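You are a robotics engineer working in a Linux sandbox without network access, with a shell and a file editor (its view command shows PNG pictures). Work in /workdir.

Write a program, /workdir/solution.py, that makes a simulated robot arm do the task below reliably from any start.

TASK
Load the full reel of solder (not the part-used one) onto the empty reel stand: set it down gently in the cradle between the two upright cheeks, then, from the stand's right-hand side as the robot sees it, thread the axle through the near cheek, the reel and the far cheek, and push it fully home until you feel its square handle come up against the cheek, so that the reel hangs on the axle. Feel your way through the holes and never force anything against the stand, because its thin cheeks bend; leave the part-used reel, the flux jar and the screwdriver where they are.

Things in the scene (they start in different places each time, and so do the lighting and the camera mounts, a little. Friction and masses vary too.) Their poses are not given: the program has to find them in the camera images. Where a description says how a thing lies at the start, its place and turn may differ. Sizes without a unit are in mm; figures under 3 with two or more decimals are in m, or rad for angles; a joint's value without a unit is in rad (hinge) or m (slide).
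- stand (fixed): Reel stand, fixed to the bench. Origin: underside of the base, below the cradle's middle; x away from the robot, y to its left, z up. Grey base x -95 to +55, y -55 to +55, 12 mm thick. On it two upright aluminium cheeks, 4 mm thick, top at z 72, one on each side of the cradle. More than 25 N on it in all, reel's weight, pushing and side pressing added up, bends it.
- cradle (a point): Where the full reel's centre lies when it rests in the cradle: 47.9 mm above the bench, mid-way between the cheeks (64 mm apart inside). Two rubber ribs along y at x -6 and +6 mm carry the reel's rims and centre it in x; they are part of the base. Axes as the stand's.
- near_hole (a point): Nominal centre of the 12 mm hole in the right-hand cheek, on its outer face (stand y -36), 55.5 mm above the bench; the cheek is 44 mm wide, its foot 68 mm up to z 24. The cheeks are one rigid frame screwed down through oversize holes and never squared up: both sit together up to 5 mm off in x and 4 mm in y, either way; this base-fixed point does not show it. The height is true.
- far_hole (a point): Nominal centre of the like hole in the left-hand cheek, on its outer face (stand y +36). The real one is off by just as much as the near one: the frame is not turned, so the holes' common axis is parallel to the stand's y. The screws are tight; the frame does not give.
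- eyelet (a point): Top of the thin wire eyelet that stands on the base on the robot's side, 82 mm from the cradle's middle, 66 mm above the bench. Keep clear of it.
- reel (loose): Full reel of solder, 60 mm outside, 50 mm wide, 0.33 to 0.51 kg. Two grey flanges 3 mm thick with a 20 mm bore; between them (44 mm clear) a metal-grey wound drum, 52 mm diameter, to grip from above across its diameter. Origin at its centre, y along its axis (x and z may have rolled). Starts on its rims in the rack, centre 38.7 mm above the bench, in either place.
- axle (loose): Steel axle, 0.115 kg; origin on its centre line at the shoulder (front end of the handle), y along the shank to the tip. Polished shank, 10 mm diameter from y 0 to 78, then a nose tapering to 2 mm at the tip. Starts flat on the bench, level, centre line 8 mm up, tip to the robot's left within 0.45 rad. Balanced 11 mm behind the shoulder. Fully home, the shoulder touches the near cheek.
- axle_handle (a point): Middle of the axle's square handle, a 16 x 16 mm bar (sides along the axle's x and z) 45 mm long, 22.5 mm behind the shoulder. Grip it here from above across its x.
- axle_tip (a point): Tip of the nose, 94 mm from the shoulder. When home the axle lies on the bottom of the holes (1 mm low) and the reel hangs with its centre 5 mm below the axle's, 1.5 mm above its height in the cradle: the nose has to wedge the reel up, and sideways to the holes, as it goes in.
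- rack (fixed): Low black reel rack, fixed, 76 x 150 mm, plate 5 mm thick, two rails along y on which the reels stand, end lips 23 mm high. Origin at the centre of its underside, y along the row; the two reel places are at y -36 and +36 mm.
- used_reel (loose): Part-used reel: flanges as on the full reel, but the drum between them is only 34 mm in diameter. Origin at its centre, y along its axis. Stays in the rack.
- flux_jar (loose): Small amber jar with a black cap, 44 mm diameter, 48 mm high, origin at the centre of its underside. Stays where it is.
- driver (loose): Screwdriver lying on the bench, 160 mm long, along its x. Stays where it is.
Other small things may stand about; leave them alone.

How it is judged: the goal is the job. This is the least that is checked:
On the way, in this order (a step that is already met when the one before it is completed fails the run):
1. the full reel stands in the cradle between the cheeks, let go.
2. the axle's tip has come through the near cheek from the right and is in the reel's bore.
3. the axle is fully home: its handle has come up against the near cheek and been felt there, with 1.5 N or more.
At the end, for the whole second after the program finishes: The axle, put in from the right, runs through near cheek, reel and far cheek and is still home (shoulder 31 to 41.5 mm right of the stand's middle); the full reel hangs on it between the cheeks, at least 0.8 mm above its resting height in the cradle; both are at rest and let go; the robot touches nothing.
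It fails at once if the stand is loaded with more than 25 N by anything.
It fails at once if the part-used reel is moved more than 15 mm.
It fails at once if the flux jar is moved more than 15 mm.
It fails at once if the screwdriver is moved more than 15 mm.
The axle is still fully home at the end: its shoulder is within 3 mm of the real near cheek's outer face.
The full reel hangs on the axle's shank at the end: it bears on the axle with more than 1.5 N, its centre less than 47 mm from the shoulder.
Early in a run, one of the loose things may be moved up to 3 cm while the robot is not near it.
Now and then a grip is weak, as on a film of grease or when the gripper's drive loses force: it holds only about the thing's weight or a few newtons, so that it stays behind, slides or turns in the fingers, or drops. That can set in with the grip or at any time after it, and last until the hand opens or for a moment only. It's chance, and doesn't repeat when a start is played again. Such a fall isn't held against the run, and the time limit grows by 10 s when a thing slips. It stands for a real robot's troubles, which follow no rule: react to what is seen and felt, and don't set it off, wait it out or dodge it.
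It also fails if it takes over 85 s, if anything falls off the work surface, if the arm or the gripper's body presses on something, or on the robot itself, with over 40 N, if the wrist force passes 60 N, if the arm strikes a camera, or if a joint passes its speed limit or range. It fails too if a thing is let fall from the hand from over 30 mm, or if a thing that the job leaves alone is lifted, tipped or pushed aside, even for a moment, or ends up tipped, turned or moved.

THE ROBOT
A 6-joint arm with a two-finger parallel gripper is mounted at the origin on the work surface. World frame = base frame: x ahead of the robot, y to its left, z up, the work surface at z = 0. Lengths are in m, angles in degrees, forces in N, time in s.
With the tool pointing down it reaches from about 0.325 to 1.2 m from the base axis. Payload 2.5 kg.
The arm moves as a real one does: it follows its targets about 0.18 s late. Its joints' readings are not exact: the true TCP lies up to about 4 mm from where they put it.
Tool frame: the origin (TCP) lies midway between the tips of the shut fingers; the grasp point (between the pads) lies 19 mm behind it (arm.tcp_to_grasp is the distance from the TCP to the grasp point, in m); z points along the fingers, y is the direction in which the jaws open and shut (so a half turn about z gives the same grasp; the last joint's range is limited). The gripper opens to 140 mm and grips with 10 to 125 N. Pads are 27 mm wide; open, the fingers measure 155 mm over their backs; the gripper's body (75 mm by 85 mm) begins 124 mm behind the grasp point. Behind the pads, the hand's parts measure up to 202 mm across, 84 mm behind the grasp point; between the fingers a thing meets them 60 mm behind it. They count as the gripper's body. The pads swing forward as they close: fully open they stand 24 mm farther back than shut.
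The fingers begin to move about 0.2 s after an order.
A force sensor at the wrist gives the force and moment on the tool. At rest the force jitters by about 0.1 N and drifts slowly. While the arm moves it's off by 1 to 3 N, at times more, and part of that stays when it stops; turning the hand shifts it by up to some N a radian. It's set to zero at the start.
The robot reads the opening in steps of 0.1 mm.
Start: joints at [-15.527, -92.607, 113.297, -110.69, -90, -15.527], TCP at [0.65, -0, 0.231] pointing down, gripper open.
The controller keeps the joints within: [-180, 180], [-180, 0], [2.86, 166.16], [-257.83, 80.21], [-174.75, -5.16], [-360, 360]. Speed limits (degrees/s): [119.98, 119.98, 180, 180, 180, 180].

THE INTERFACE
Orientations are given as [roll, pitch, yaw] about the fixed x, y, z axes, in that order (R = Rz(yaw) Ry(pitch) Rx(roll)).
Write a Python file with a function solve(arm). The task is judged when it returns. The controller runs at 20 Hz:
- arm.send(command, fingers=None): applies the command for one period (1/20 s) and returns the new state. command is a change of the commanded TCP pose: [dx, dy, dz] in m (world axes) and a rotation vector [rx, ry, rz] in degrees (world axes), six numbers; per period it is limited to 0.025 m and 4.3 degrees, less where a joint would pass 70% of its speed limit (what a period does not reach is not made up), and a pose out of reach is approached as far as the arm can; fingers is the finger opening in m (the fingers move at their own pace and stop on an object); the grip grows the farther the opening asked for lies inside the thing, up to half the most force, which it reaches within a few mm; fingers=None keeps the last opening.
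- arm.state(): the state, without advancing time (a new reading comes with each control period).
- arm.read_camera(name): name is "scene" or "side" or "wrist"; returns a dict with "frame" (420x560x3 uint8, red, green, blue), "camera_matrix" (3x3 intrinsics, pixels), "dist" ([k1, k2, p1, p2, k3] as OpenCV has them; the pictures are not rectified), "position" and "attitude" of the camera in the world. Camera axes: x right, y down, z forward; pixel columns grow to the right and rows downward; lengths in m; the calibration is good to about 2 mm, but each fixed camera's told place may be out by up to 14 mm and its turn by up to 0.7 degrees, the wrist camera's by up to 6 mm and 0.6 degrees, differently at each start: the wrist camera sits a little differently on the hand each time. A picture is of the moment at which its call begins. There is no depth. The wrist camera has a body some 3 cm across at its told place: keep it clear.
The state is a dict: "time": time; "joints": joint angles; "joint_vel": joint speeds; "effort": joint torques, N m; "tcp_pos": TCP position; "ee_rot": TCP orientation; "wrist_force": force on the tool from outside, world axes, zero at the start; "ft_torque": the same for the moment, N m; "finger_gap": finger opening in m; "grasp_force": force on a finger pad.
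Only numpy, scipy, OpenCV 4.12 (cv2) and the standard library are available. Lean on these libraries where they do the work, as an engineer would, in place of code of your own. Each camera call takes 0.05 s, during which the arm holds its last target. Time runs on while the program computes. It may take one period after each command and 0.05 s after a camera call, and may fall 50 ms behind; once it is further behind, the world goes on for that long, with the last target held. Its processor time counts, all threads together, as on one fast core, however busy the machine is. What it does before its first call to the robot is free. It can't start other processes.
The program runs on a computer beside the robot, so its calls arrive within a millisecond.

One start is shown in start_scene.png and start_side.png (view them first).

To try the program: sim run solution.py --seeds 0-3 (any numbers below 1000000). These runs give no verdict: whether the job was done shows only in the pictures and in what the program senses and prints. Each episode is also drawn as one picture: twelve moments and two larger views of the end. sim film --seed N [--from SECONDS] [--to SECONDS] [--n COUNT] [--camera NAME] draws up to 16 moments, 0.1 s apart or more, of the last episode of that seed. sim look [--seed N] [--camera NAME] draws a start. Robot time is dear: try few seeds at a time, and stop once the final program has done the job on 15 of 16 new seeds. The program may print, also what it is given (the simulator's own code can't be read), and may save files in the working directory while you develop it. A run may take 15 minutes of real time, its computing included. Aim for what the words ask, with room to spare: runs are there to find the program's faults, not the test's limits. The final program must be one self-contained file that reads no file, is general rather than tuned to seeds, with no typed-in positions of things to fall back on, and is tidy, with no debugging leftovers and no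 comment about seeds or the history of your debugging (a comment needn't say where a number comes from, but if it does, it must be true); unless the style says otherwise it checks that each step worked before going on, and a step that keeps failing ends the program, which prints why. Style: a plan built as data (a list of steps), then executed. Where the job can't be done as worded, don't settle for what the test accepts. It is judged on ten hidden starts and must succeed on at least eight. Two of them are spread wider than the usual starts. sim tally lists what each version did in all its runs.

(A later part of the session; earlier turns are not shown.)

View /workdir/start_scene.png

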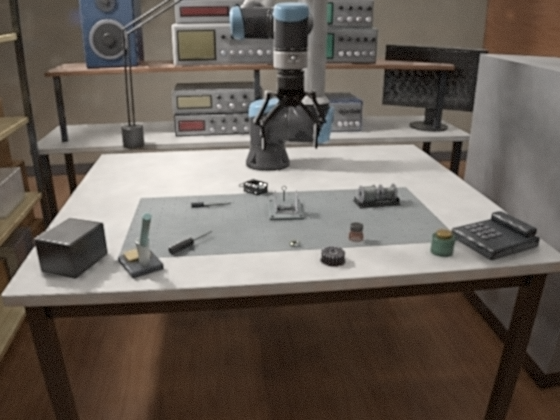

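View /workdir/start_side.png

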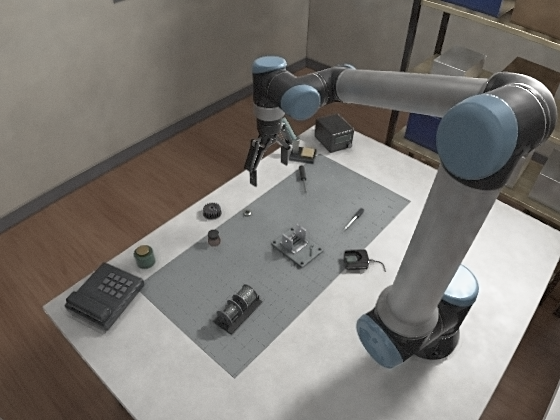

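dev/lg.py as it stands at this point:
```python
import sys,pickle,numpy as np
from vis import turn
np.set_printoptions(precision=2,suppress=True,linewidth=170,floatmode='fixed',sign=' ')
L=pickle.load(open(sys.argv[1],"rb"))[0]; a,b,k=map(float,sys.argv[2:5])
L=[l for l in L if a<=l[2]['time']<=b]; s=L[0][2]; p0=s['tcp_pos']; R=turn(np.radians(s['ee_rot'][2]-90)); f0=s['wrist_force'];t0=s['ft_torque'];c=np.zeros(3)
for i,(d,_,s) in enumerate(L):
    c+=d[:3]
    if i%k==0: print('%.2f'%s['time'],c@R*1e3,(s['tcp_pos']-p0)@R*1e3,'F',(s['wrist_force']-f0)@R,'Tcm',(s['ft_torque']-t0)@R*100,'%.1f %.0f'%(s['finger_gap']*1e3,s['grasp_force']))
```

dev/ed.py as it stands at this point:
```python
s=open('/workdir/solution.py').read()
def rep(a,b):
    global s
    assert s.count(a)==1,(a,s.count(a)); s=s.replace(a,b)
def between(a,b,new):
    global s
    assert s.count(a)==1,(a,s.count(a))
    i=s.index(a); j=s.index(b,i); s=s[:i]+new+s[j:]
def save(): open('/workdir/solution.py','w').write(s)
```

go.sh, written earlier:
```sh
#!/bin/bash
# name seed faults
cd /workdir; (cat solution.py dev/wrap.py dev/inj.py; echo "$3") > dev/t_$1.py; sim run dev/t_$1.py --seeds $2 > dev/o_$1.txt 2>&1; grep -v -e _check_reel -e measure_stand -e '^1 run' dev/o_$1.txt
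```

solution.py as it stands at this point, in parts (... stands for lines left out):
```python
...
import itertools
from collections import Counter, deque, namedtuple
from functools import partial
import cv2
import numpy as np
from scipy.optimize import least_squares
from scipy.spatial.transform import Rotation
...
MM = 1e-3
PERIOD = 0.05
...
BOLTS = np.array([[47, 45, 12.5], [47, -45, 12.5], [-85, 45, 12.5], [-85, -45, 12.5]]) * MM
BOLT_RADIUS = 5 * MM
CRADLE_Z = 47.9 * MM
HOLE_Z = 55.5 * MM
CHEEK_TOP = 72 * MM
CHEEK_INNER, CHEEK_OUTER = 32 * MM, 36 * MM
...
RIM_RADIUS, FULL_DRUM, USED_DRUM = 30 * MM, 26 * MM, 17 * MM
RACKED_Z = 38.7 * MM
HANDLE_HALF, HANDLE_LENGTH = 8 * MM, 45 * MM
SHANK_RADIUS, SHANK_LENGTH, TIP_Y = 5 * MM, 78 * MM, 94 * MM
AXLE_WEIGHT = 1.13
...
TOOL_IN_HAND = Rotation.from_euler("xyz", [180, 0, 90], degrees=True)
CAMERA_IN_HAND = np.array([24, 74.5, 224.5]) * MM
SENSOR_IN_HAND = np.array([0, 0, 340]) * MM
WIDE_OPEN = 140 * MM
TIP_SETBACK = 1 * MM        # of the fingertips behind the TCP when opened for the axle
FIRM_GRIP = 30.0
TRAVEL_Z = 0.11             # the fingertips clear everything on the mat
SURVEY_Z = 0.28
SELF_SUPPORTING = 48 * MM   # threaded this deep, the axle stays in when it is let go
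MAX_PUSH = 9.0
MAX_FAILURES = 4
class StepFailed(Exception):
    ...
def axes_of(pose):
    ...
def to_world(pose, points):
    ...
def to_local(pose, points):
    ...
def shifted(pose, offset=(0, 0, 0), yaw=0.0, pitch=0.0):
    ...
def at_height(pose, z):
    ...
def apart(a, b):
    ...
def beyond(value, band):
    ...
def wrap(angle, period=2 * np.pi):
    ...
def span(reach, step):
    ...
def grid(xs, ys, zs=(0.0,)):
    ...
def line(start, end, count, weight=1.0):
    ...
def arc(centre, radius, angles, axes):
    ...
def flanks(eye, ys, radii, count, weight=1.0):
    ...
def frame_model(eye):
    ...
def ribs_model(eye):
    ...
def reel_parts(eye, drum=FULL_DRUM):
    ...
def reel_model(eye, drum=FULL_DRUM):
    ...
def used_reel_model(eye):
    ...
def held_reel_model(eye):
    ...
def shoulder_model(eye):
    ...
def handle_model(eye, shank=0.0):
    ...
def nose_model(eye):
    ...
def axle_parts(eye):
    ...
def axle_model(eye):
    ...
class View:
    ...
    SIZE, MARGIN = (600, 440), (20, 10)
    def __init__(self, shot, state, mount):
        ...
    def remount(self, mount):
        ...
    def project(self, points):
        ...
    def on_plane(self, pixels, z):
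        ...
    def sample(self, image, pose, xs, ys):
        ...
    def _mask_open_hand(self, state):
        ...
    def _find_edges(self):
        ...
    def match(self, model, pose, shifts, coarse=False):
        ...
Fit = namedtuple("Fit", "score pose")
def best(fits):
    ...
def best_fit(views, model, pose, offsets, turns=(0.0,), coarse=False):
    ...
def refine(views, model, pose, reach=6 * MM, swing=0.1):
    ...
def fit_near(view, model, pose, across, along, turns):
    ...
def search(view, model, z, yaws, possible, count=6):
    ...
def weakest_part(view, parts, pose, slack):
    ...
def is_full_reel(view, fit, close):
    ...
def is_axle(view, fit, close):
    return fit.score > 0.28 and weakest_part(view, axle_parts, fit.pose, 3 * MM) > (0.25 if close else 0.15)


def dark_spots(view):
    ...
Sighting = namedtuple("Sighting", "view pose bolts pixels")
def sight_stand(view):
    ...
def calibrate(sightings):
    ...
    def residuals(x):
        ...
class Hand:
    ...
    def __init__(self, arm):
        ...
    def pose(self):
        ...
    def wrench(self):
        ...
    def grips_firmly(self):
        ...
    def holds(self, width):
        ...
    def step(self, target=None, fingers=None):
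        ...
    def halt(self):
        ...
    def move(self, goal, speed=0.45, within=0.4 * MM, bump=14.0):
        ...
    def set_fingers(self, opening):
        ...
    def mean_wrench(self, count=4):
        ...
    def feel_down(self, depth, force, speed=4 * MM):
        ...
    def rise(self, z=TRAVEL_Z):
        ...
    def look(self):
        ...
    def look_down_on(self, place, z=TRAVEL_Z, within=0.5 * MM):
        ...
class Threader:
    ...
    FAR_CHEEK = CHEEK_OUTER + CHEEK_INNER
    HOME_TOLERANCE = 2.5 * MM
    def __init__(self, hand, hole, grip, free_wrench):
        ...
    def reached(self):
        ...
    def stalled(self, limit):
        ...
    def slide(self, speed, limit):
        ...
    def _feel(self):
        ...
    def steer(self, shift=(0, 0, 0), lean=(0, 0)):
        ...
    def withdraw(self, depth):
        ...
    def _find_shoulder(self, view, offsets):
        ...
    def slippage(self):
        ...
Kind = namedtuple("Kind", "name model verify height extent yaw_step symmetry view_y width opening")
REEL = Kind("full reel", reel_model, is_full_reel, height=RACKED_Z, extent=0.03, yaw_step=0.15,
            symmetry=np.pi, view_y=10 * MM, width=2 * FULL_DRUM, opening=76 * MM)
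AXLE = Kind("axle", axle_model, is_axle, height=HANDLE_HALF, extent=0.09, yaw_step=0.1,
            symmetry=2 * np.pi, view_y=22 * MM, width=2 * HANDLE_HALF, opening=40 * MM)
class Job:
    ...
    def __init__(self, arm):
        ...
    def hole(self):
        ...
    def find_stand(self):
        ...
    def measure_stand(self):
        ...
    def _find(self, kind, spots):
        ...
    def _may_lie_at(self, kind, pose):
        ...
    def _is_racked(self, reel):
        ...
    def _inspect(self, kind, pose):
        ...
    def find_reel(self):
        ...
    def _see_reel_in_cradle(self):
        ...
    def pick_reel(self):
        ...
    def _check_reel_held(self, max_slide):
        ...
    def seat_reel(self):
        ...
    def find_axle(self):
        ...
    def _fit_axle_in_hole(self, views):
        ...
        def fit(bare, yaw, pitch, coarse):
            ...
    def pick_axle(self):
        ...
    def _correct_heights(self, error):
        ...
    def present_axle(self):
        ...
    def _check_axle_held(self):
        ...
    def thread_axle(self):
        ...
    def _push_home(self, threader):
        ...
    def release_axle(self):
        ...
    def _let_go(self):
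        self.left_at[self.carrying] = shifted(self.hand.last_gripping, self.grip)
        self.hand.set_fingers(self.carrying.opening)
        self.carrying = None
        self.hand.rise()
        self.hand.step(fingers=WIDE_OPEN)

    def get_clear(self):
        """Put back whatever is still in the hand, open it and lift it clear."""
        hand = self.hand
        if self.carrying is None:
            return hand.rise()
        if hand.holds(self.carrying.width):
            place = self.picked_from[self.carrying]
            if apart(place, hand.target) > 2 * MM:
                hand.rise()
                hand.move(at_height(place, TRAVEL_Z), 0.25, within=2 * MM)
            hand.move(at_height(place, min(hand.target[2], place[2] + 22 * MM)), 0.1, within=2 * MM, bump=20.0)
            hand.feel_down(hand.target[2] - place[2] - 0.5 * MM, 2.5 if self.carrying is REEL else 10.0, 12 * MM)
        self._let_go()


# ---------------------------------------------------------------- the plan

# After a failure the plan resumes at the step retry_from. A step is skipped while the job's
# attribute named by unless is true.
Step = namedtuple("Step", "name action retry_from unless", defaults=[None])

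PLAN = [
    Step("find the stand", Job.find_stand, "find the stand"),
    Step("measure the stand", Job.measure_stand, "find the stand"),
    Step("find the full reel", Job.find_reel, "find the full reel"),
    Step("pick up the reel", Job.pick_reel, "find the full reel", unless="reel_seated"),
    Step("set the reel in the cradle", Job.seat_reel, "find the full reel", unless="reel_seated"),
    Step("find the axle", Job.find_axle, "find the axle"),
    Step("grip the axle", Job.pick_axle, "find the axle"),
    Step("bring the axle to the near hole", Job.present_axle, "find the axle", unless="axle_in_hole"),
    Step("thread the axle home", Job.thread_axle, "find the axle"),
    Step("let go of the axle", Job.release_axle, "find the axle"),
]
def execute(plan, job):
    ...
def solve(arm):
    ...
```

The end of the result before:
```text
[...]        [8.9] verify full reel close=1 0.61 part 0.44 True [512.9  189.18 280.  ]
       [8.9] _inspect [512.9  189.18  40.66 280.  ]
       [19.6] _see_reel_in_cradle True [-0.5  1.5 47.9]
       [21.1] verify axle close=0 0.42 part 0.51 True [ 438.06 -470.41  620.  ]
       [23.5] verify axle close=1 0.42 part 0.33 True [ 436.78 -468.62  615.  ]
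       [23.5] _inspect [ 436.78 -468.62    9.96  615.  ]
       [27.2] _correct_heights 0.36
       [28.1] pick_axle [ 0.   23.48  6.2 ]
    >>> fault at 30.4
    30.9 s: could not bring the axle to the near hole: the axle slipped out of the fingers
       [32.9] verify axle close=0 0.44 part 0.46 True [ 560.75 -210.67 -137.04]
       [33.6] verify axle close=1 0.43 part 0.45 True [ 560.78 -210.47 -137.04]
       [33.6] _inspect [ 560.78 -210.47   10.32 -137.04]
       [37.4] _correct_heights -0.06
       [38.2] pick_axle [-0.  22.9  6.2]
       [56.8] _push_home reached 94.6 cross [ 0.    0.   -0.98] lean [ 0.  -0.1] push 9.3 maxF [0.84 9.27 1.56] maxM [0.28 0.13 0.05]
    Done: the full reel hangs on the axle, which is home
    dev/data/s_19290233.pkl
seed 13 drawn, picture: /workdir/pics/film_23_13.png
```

```bash
cd /workdir; sim film --seed 9 --from 15.4 --to 21 --n 12 --camera wrist; cd dev; python3 lg.py data/s_19225154.pkl 15.3 21.2 3
```

View /workdir/pics/film_22_9.png

```text
picture: /workdir/pics/part_1_9.png
15.32 [  1.98 -18.53   0.00] [ 0.00  0.00  0.00] F [ 0.00  0.00  0.00] Tcm [ 0.00  0.00  0.00] 49.0 62
15.47 [  7.46 -69.92   0.00] [  6.02 -54.17   0.01] F [-1.20 -1.20 -1.18] Tcm [-12.15  -1.94   1.32] 49.0 62
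15.62 [  11.69 -109.55    0.00] [  11.26 -104.83    0.08] F [-0.92 -0.96  1.33] Tcm [-25.82  -2.30  -0.65] 49.0 62
15.77 [  13.91 -130.34    0.00] [  15.27 -144.96    0.30] F [-2.09 -2.17  4.04] Tcm [-23.81  14.11  -0.43] 56.0 1
15.92 [  14.07 -131.87    0.00] [  17.22 -168.15    0.43] F [ 0.07 -3.87  1.24] Tcm [-99.23  -7.09  -0.41] 56.0 5
16.07 [  14.07 -131.87    0.00] [  17.45 -174.84    0.10] F [-0.72 -0.51  0.60] Tcm [-15.78  -0.93   0.91] 50.2 60
16.22 [  14.07 -131.87    0.00] [  17.42 -176.24   -0.04] F [-0.81 -0.35  0.32] Tcm [-12.71   0.45   0.14] 49.8 60
16.42 [  14.07 -131.87    6.08] [  17.36 -176.54    0.65] F [-0.58  0.23  0.08] Tcm [-11.04  -1.36   0.94] 49.8 61
16.57 [  14.00 -131.25    9.39] [  17.44 -176.61    5.25] F [ 0.11 -0.95  0.37] Tcm [-11.77  -0.18   0.15] 49.8 61
16.72 [  13.08 -122.56    9.39] [  17.40 -175.17    8.42] F [-0.26 -0.72  0.41] Tcm [-23.91  -1.08  -0.03] 49.8 61
16.87 [  11.20 -104.96    9.39] [  16.56 -167.16    9.22] F [ 0.18 -2.23  1.21] Tcm [-59.57  -6.65   0.46] 49.9 61
17.02 [  8.56 -80.25   9.39] [  15.25 -151.46    9.81] F [ 0.03 -4.87  3.20] Tcm [-165.91  -17.00    1.37] 49.9 67
17.17 [  5.36 -50.20   9.39] [  13.08 -128.16   10.00] F [ 0.74 -3.27  5.87] Tcm [-142.53  -12.58    1.54] 49.4 74
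17.32 [  1.77 -16.60   9.39] [  9.90 -98.99   9.73] F [-0.49 -1.79 -0.70] Tcm [ 0.75  2.42  1.24] 46.5 104
17.47 [-2.00 18.79  9.39] [  6.21 -65.99   9.38] F [ 0.04 -0.27  1.18] Tcm [-6.43  0.18  0.60] 46.5 104
17.62 [-5.78 54.17  9.39] [  2.58 -31.27   9.37] F [-0.15 -0.61  0.48] Tcm [-3.86  1.09  0.34] 46.5 104
17.77 [-9.37 87.78  9.39] [-1.15  3.71  9.37] F [-0.32 -1.23  1.09] Tcm [-0.53  0.24  0.20] 46.5 104
17.92 [-12.57 117.83   9.39] [-4.78 37.17  9.37] F [-1.06 -0.57  0.25] Tcm [ 4.89  0.24  0.96] 46.5 104
18.07 [-15.21 142.54   9.39] [-8.14 67.36  9.36] F [ 0.12 -0.58 -0.15] Tcm [ 8.21  0.42  0.66] 46.5 104
18.22 [-17.09 160.13   9.39] [-10.99  92.49   9.34] F [-0.65  0.60  0.46] Tcm [ 10.47   1.64   0.72] 46.5 104
18.37 [-18.01 168.83   9.39] [-13.11 110.82   9.38] F [-0.72  0.16  0.47] Tcm [ 13.22   0.56   1.14] 46.5 104
18.52 [-18.08 169.45   9.39] [-14.30 120.66   9.35] F [-0.35  0.11  0.36] Tcm [ 11.79   1.39   0.43] 46.5 104
18.67 [-18.08 169.45   8.98] [-14.67 123.64   9.34] F [-0.28 -0.21 -0.04] Tcm [ 2.92 -1.07  1.11] 46.5 104
18.82 [-18.08 169.45   3.42] [-14.65 124.31   8.39] F [-0.57 -0.25  0.88] Tcm [-1.19  0.17  1.01] 46.5 104
18.97 [-18.08 169.45  -7.00] [-14.62 124.44   3.33] F [-0.20  0.10  1.22] Tcm [-2.49 -0.89  0.17] 46.5 104
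19.12 [-18.08 169.45 -20.20] [-14.59 124.47  -6.10] F [-0.70 -0.46  0.61] Tcm [-1.38 -0.86  0.70] 46.5 104
19.27 [-18.08 169.45 -34.09] [-14.59 124.48 -18.51] F [-0.19 -0.14  0.57] Tcm [-1.05 -0.90  1.26] 46.5 104
19.42 [-18.08 169.45 -46.60] [-14.64 124.47 -31.93] F [-0.01  0.06  0.74] Tcm [-2.69  0.21  1.05] 46.5 104
19.57 [-18.08 169.45 -55.63] [-14.73 124.47 -44.26] F [-0.47 -0.86  0.19] Tcm [-1.58 -0.44  0.56] 46.5 104
19.72 [-18.08 169.45 -59.10] [-14.79 124.47 -53.41] F [-0.48  1.42  9.25] Tcm [38.02  2.73 -1.41] 46.5 104
```

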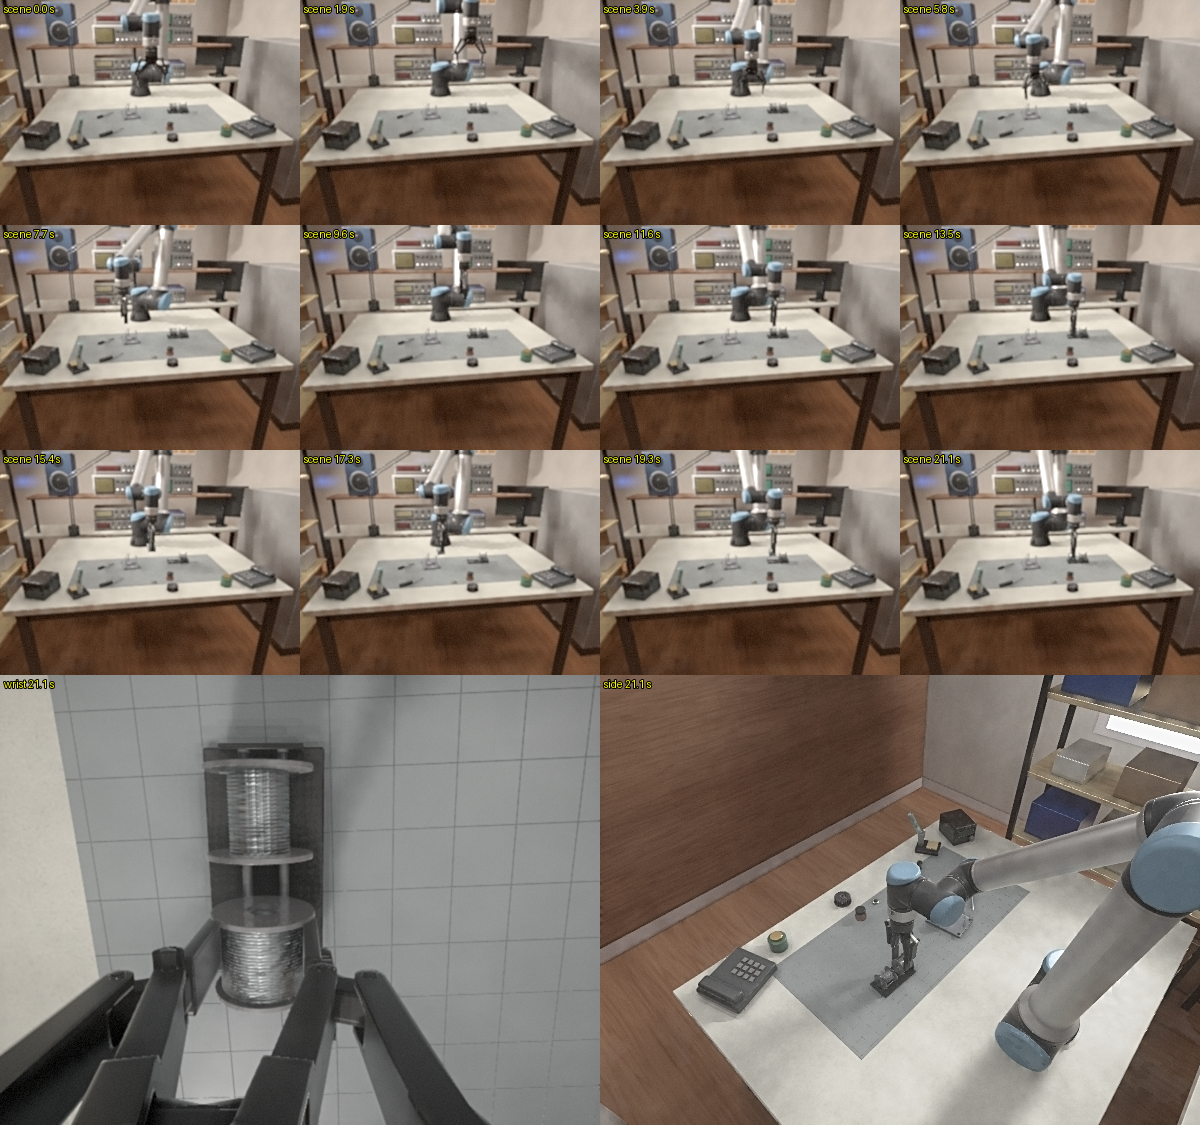

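```bash
cd /workdir/dev; python3 - <<'E'
from ed import *
rep("    return fit.score > 0.28 and weakest_part(view, axle_parts, fit.pose, 3 * MM) > (0.25 if close else 0.15)","    part = weakest_part(view, axle_parts, fit.pose, 3 * MM)\n    return fit.score > 0.28 and part > 0.14 and (fit.score + part > 0.56 or not close)")
between("    def get_clear","# ---------------------------------------------------------------- the plan",'''    def _put_back(self):
        """Lower the carried thing, which may hang low in the fingers, to where it was picked up."""
        hand, place = self.hand, self.picked_from[self.carrying]
        if apart(place, hand.target) > 2 * MM:
            hand.rise(TRAVEL_Z + 0.03)
            hand.move(at_height(place, hand.target[2]), 0.35, within=2 * MM)
        hand.move(at_height(place, min(hand.target[2], place[2] + 0.03)), 0.15, within=2 * MM)
        hand.feel_down(hand.target[2] - place[2] - 0.5 * MM, 2.5 if self.carrying is REEL else 12.0, 12 * MM)

    def get_clear(self):
        """Put back whatever is still in the hand, open it and lift it clear."""
        if self.carrying is not None:
            if self.hand.holds(self.carrying.width):
                try:
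                    self._put_back()
                except StepFailed as trouble:
                    print(f"Leaving the {self.carrying.name} where it has come to rest: {trouble}")
            self._let_go()
        self.hand.rise()


''')
save()
E
./go.sh a 9 "fault(reel_at(.27),.060,1.5); fault(depth(55),.0162,spoof=True)"; ./go.sh b 14 "fault(depth(24),.0162,spoof=True)"
```

```text
seed 9: ran (64.2 s, 8.05 s of it while the program computed)
  peaks (forces smoothed over 0.04 s; joint_speed as a share of its limit): {'wrist_N': 10.23, 'joint_speed': 0.5}
  printed:
       [8.9] verify full reel close=0 0.60 part 0.47 True [458.64 184.35 -30.  ]
       [10.6] verify full reel close=1 0.63 part 0.50 True [457.05 184.79 -35.  ]
       [10.6] _inspect [457.05 184.79  40.31 -35.  ]
    >>> fault at 15.1
    16.2 s: could not set the reel in the cradle: the reel slipped out of the fingers
       [18.1] verify full reel close=0 0.19 part 0.08 False [502.56  34.   288.27]
       [18.1] _inspect None
       [19.3] verify full reel close=0 0.23 part 0.13 True [489.45  32.22  60.  ]
       [21.3] verify full reel close=1 0.29 part 0.28 False [489.69  28.23  55.  ]
       [21.3] _inspect None
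       [21.3] verify full reel close=0 0.21 part 0.18 False [730.01 110.   705.  ]
       [21.3] verify full reel close=0 0.20 part 0.03 False [  377.56   -92.05 -1465.  ]
       [21.3] verify full reel close=0 0.19 part -0.04 False [ 516.91  185.85 1580.  ]
       [22.6] verify full reel close=0 0.20 part -0.05 False [ 500.9  -239.37 -930.  ]
       [22.6] verify full reel close=0 0.20 part -0.02 False [  683.02  -216.6  -1140.  ]
       [22.6] verify full reel close=0 0.18 part 0.01 False [  376.9   -144.89 -1525.  ]
       [22.6] verify full reel close=0 0.17 part -0.12 False [  728.86  -211.17 -1420.  ]
       [22.6] verify full reel close=0 0.17 part -0.04 False [474.67 -38.26  55.  ]
       [25.0] verify full reel close=0 0.23 part 0.00 True [764.92 144.44 885.  ]
       [27.5] verify full reel close=0 0.13 part 0.01 False [ 749.11  103.96 1175.  ]
       [27.5] _inspect None
       [27.5] verify full reel close=0 0.21 part 0.03 False [418.19 261.66 -75.  ]
       [27.5] verify full reel close=0 0.19 part 0.09 False [ 489.94   72.91 1385.  ]
       [27.5] verify full reel close=0 0.18 part 0.02 False [ 475.98  304.68 1445.  ]
       [27.5] verify full reel close=0 0.18 part 0.03 False [ 452.41  127.9  1405.  ]
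       [27.5] verify full reel close=0 0.17 part 0.00 False [ 835.72   96.19 -650.  ]
    27.5 s: could not find the full reel: the full reel is nowhere to be seen
       [29.3] verify full reel close=0 0.20 part 0.10 False [500.61  32.66 258.27]
       [29.3] _inspect None
       [30.5] verify full reel close=0 0.23 part 0.11 True [488.82  32.58  65.  ]
       [32.5] verify full reel close=1 0.26 part 0.16 False [489.31  28.2   65.  ]
       [32.5] _inspect None
       [32.5] verify full reel close=0 0.21 part 0.17 False [730.73 110.08 690.  ]
       [32.5] verify full reel close=0 0.20 part 0.02 False [  377.56   -92.05 -1455.  ]
       [32.5] verify full reel close=0 0.20 part 0.01 False [ 518.48  185.17 1530.  ]
       [33.8] verify full reel close=0 0.20 part -0.04 False [  683.99  -218.12 -1130.  ]
       [33.8] verify full reel close=0 0.20 part -0.05 False [ 502.38 -241.23 -940.  ]
       [33.8] verify full reel close=0 0.18 part 0.02 False [  377.09  -144.46 -1505.  ]
       [33.8] verify full reel close=0 0.17 part 0.00 False [503.79  26.88 -80.  ]
       [33.8] verify full reel close=0 0.17 part -0.03 False [475.05 -38.22  20.  ]
       [36.3] verify full reel close=0 0.23 part 0.00 True [764.8  144.29 885.  ]
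       [38.7] verify full reel close=0 0.13 part 0.03 False [747.69 103.49 885.  ]
       [38.7] _inspect None
       [38.7] verify full reel close=0 0.21 part 0.03 False [417.92 260.88 -75.  ]
       [38.7] verify full reel close=0 0.19 part 0.01 False [ 476.81  304.84 1450.  ]
       [38.7] verify full reel close=0 0.19 part 0.07 False [ 486.57   72.46 1265.  ]
       [38.7] verify full reel close=0 0.18 part 0.01 False [ 453.06  128.15 1435.  ]
       [38.7] verify full reel close=0 0.17 part 0.00 False [ 834.05   96.96 -665.  ]
    38.7 s: could not find the full reel: the full reel is nowhere to be seen
       [40.6] verify full reel close=0 0.20 part 0.10 False [500.64  33.3  263.27]
       [40.6] _inspect None
       [41.8] verify full reel close=0 0.22 part 0.06 True [487.85  32.23  65.  ]
       [43.8] verify full reel close=1 0.26 part 0.20 False [489.73  27.95  50.  ]
       [43.8] _inspect None
       [43.8] verify full reel close=0 0.21 part 0.17 False [731.16 109.65 675.  ]
       [43.8] verify full reel close=0 0.20 part 0.01 False [ 518.28  185.18 1535.  ]
       [43.8] verify full reel close=0 0.20 part 0.03 False [  377.56   -92.05 -1460.  ]
       [45.1] verify full reel close=0 0.20 part -0.04 False [ 501.84 -239.89 -960.  ]
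       [45.1] verify full reel close=0 0.19 part -0.02 False [  682.71  -216.73 -1170.  ]
       [45.1] verify full reel close=0 0.18 part 0.02 False [  376.47  -144.29 -1505.  ]
       [45.1] verify full reel close=0 0.17 part 0.12 False [  730.96     7.01 -1365.  ]
       [45.1] verify full reel close=0 0.17 part -0.04 False [474.66 -37.83  45.  ]
       [47.5] verify full reel close=0 0.24 part 0.00 True [764.8  144.29 880.  ]
       [50.0] verify full reel close=0 0.14 part 0.06 False [747.24 102.86 830.  ]
       [50.0] _inspect None
       [50.0] verify full reel close=0 0.22 part 0.03 True [417.92 260.89 -75.  ]
       [51.9] verify full reel close=0 0.41 part 0.12 False [452.63 257.8  -25.  ]
       [51.9] _inspect None
       [51.9] verify full reel close=0 0.19 part 0.08 False [ 487.66   72.82 1315.  ]
       [51.9] verify full reel close=0 0.18 part 0.01 False [ 475.98  304.68 1445.  ]
       [51.9] verify full reel close=0 0.18 part 0.01 False [ 452.24  128.06 1420.  ]
       [51.9] verify full reel close=0 0.17 part 0.00 False [ 834.15   96.78 -675.  ]
    51.9 s: could not find the full reel: the full reel is nowhere to be seen
       [53.3] verify full reel close=0 0.19 part 0.06 False [ 475.61   32.12 -171.73]
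       [53.3] _inspect None
       [54.5] verify full reel close=0 0.23 part 0.13 True [489.65  32.24  60.  ]
       [56.5] verify full reel close=1 0.28 part 0.22 False [489.69  28.24  50.  ]
       [56.5] _inspect None
       [56.5] verify full reel close=0 0.21 part 0.17 False [730.3  109.98 695.  ]
       [56.5] verify full reel close=0 0.20 part 0.02 False [  377.56   -92.04 -1460.  ]
       [56.5] verify full reel close=0 0.20 part -0.01 False [ 517.91  185.44 1540.  ]
       [57.8] verify full reel close=0 0.20 part -0.03 False [  683.9   -217.96 -1130.  ]
       [57.8] verify full reel close=0 0.19 part -0.06 False [ 500.78 -239.2  -920.  ]
       [57.8] verify full reel close=0 0.19 part 0.00 False [  376.49  -142.11 -1560.  ]
       [57.8] verify full reel close=0 0.18 part -0.03 False [475.04 -38.24  20.  ]
       [57.8] verify full reel close=0 0.17 part 0.11 False [  730.81     6.76 -1340.  ]
       [60.2] verify full reel close=0 0.24 part 0.00 True [764.8  144.29 885.  ]
       [62.7] verify full reel close=0 0.13 part 0.02 False [747.26 103.6  905.  ]
       [62.7] _inspect None
       [62.7] verify full reel close=0 0.21 part 0.03 False [418.17 261.47 -80.  ]
       [62.7] verify full reel close=0 0.19 part 0.09 False [ 487.84   72.57 1365.  ]
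       [62.7] verify full reel close=0 0.19 part 0.01 False [ 477.38  304.62 1440.  ]
       [62.7] verify full reel close=0 0.18 part 0.01 False [ 453.06  128.15 1435.  ]
       [62.7] verify full reel close=0 0.17 part 0.00 False [ 833.76   96.4  -695.  ]
    62.7 s: could not find the full reel: the full reel is nowhere to be seen
    Stopped: failed 4 times to find the full reel
    dev/data/s_19769866.pkl
seed 9 drawn, picture: /workdir/pics/film_24_9.png
seed 14: stopped at 85.00 s: out of time (85.0 s, 19.7 s of it while the program computed)
  peaks (forces smoothed over 0.04 s; joint_speed as a share of its limit): {'wrist_N': 10.56, 'joint_speed': 0.5}
  printed:
       [7.3] verify full reel close=0 0.59 part 0.48 True [484.66 409.53  40.  ]
       [9.1] verify full reel close=1 0.61 part 0.50 True [484.21 410.72  45.  ]
       [9.1] _inspect [484.21 410.72  39.95  45.  ]
       [21.1] _see_reel_in_cradle True [-0.5 -1.5 47.9]
       [22.7] verify axle close=0 0.42 part 0.39 True [ 561.27 -274.03  -95.  ]
       [24.9] verify axle close=1 0.40 part 0.46 True [ 559.51 -272.65  -45.  ]
       [24.9] _inspect [ 559.51 -272.65    9.25  -45.  ]
       [28.4] _correct_heights 1.10
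       [29.2] pick_axle [-0.   23.55  6.19]
    >>> fault at 38.5
       [39.6] slippage 3.3 at 33.0
       [40.2] slippage 5.0 at 33.0
       [40.2] _push_home reached 31.2 cross [-0.    0.   -0.01] lean [0. 0.] push 0.1 maxF [0.47 1.39 1.58] maxM [0.08 0.15 0.05]
       [43.1] withdraw to -25.0
    43.1 s: could not thread the axle home: the axle is sliding in the fingers
       [51.3] verify axle close=0 0.11 part 0.02 False [ 536.54 -280.04  -55.  ]
       [51.3] _inspect None
       [52.5] verify axle close=0 0.31 part 0.02 False [  841.18  -411.42 -1090.  ]
       [52.5] verify axle close=0 0.31 part 0.28 True [ 788.4  -262.55 1420.  ]
       [57.0] verify axle close=0 0.35 part -0.20 False [ 784.28 -276.28 1395.  ]
       [57.0] _inspect None
       [58.9] verify axle close=0 0.34 part -0.02 False [  767.2   -405.06 -2640.  ]
       [58.9] verify axle close=0 0.31 part 0.01 False [  857.16  -438.76 -1080.  ]
       [58.9] verify axle close=0 0.27 part 0.19 False [  799.23  -545.03 -1880.  ]
       [63.2] verify axle close=0 0.33 part 0.08 False [ 280.99  -78.77 -680.  ]
       [63.2] verify axle close=0 0.32 part -0.17 False [  557.92   -13.22 -2885.  ]
    63.2 s: could not find the axle: the axle is nowhere to be seen
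       [67.9] verify axle close=0 0.09 part 0.01 False [ 590.06 -280.2    20.  ]
       [67.9] _inspect None
       [69.1] verify axle close=0 0.31 part -0.06 False [  719.25  -262.47 -1710.  ]
       [69.1] verify axle close=0 0.31 part -0.01 False [  842.35  -412.86 -1070.  ]
       [72.9] verify axle close=0 0.35 part -0.02 False [  766.96  -405.99 -2625.  ]
       [72.9] verify axle close=0 0.31 part -0.01 False [  856.88  -437.54 -1035.  ]
       [76.9] verify axle close=0 0.33 part 0.06 False [ 280.05  -77.72 -705.  ]
       [76.9] verify axle close=0 0.32 part -0.17 False [  558.06   -12.97 -2885.  ]
    76.9 s: could not find the axle: the axle is nowhere to be seen
       [81.6] verify axle close=0 0.09 part 0.02 False [ 589.86 -280.2    15.  ]
       [81.6] _inspect None
       [82.8] verify axle close=0 0.31 part -0.13 False [  719.65  -262.53 -1715.  ]
       [82.8] verify axle close=0 0.31 part -0.01 False [  842.16  -412.51 -1070.  ]
    dev/data/s_19884428.pkl
seed 14 drawn, picture: /workdir/pics/film_25_14.png
```

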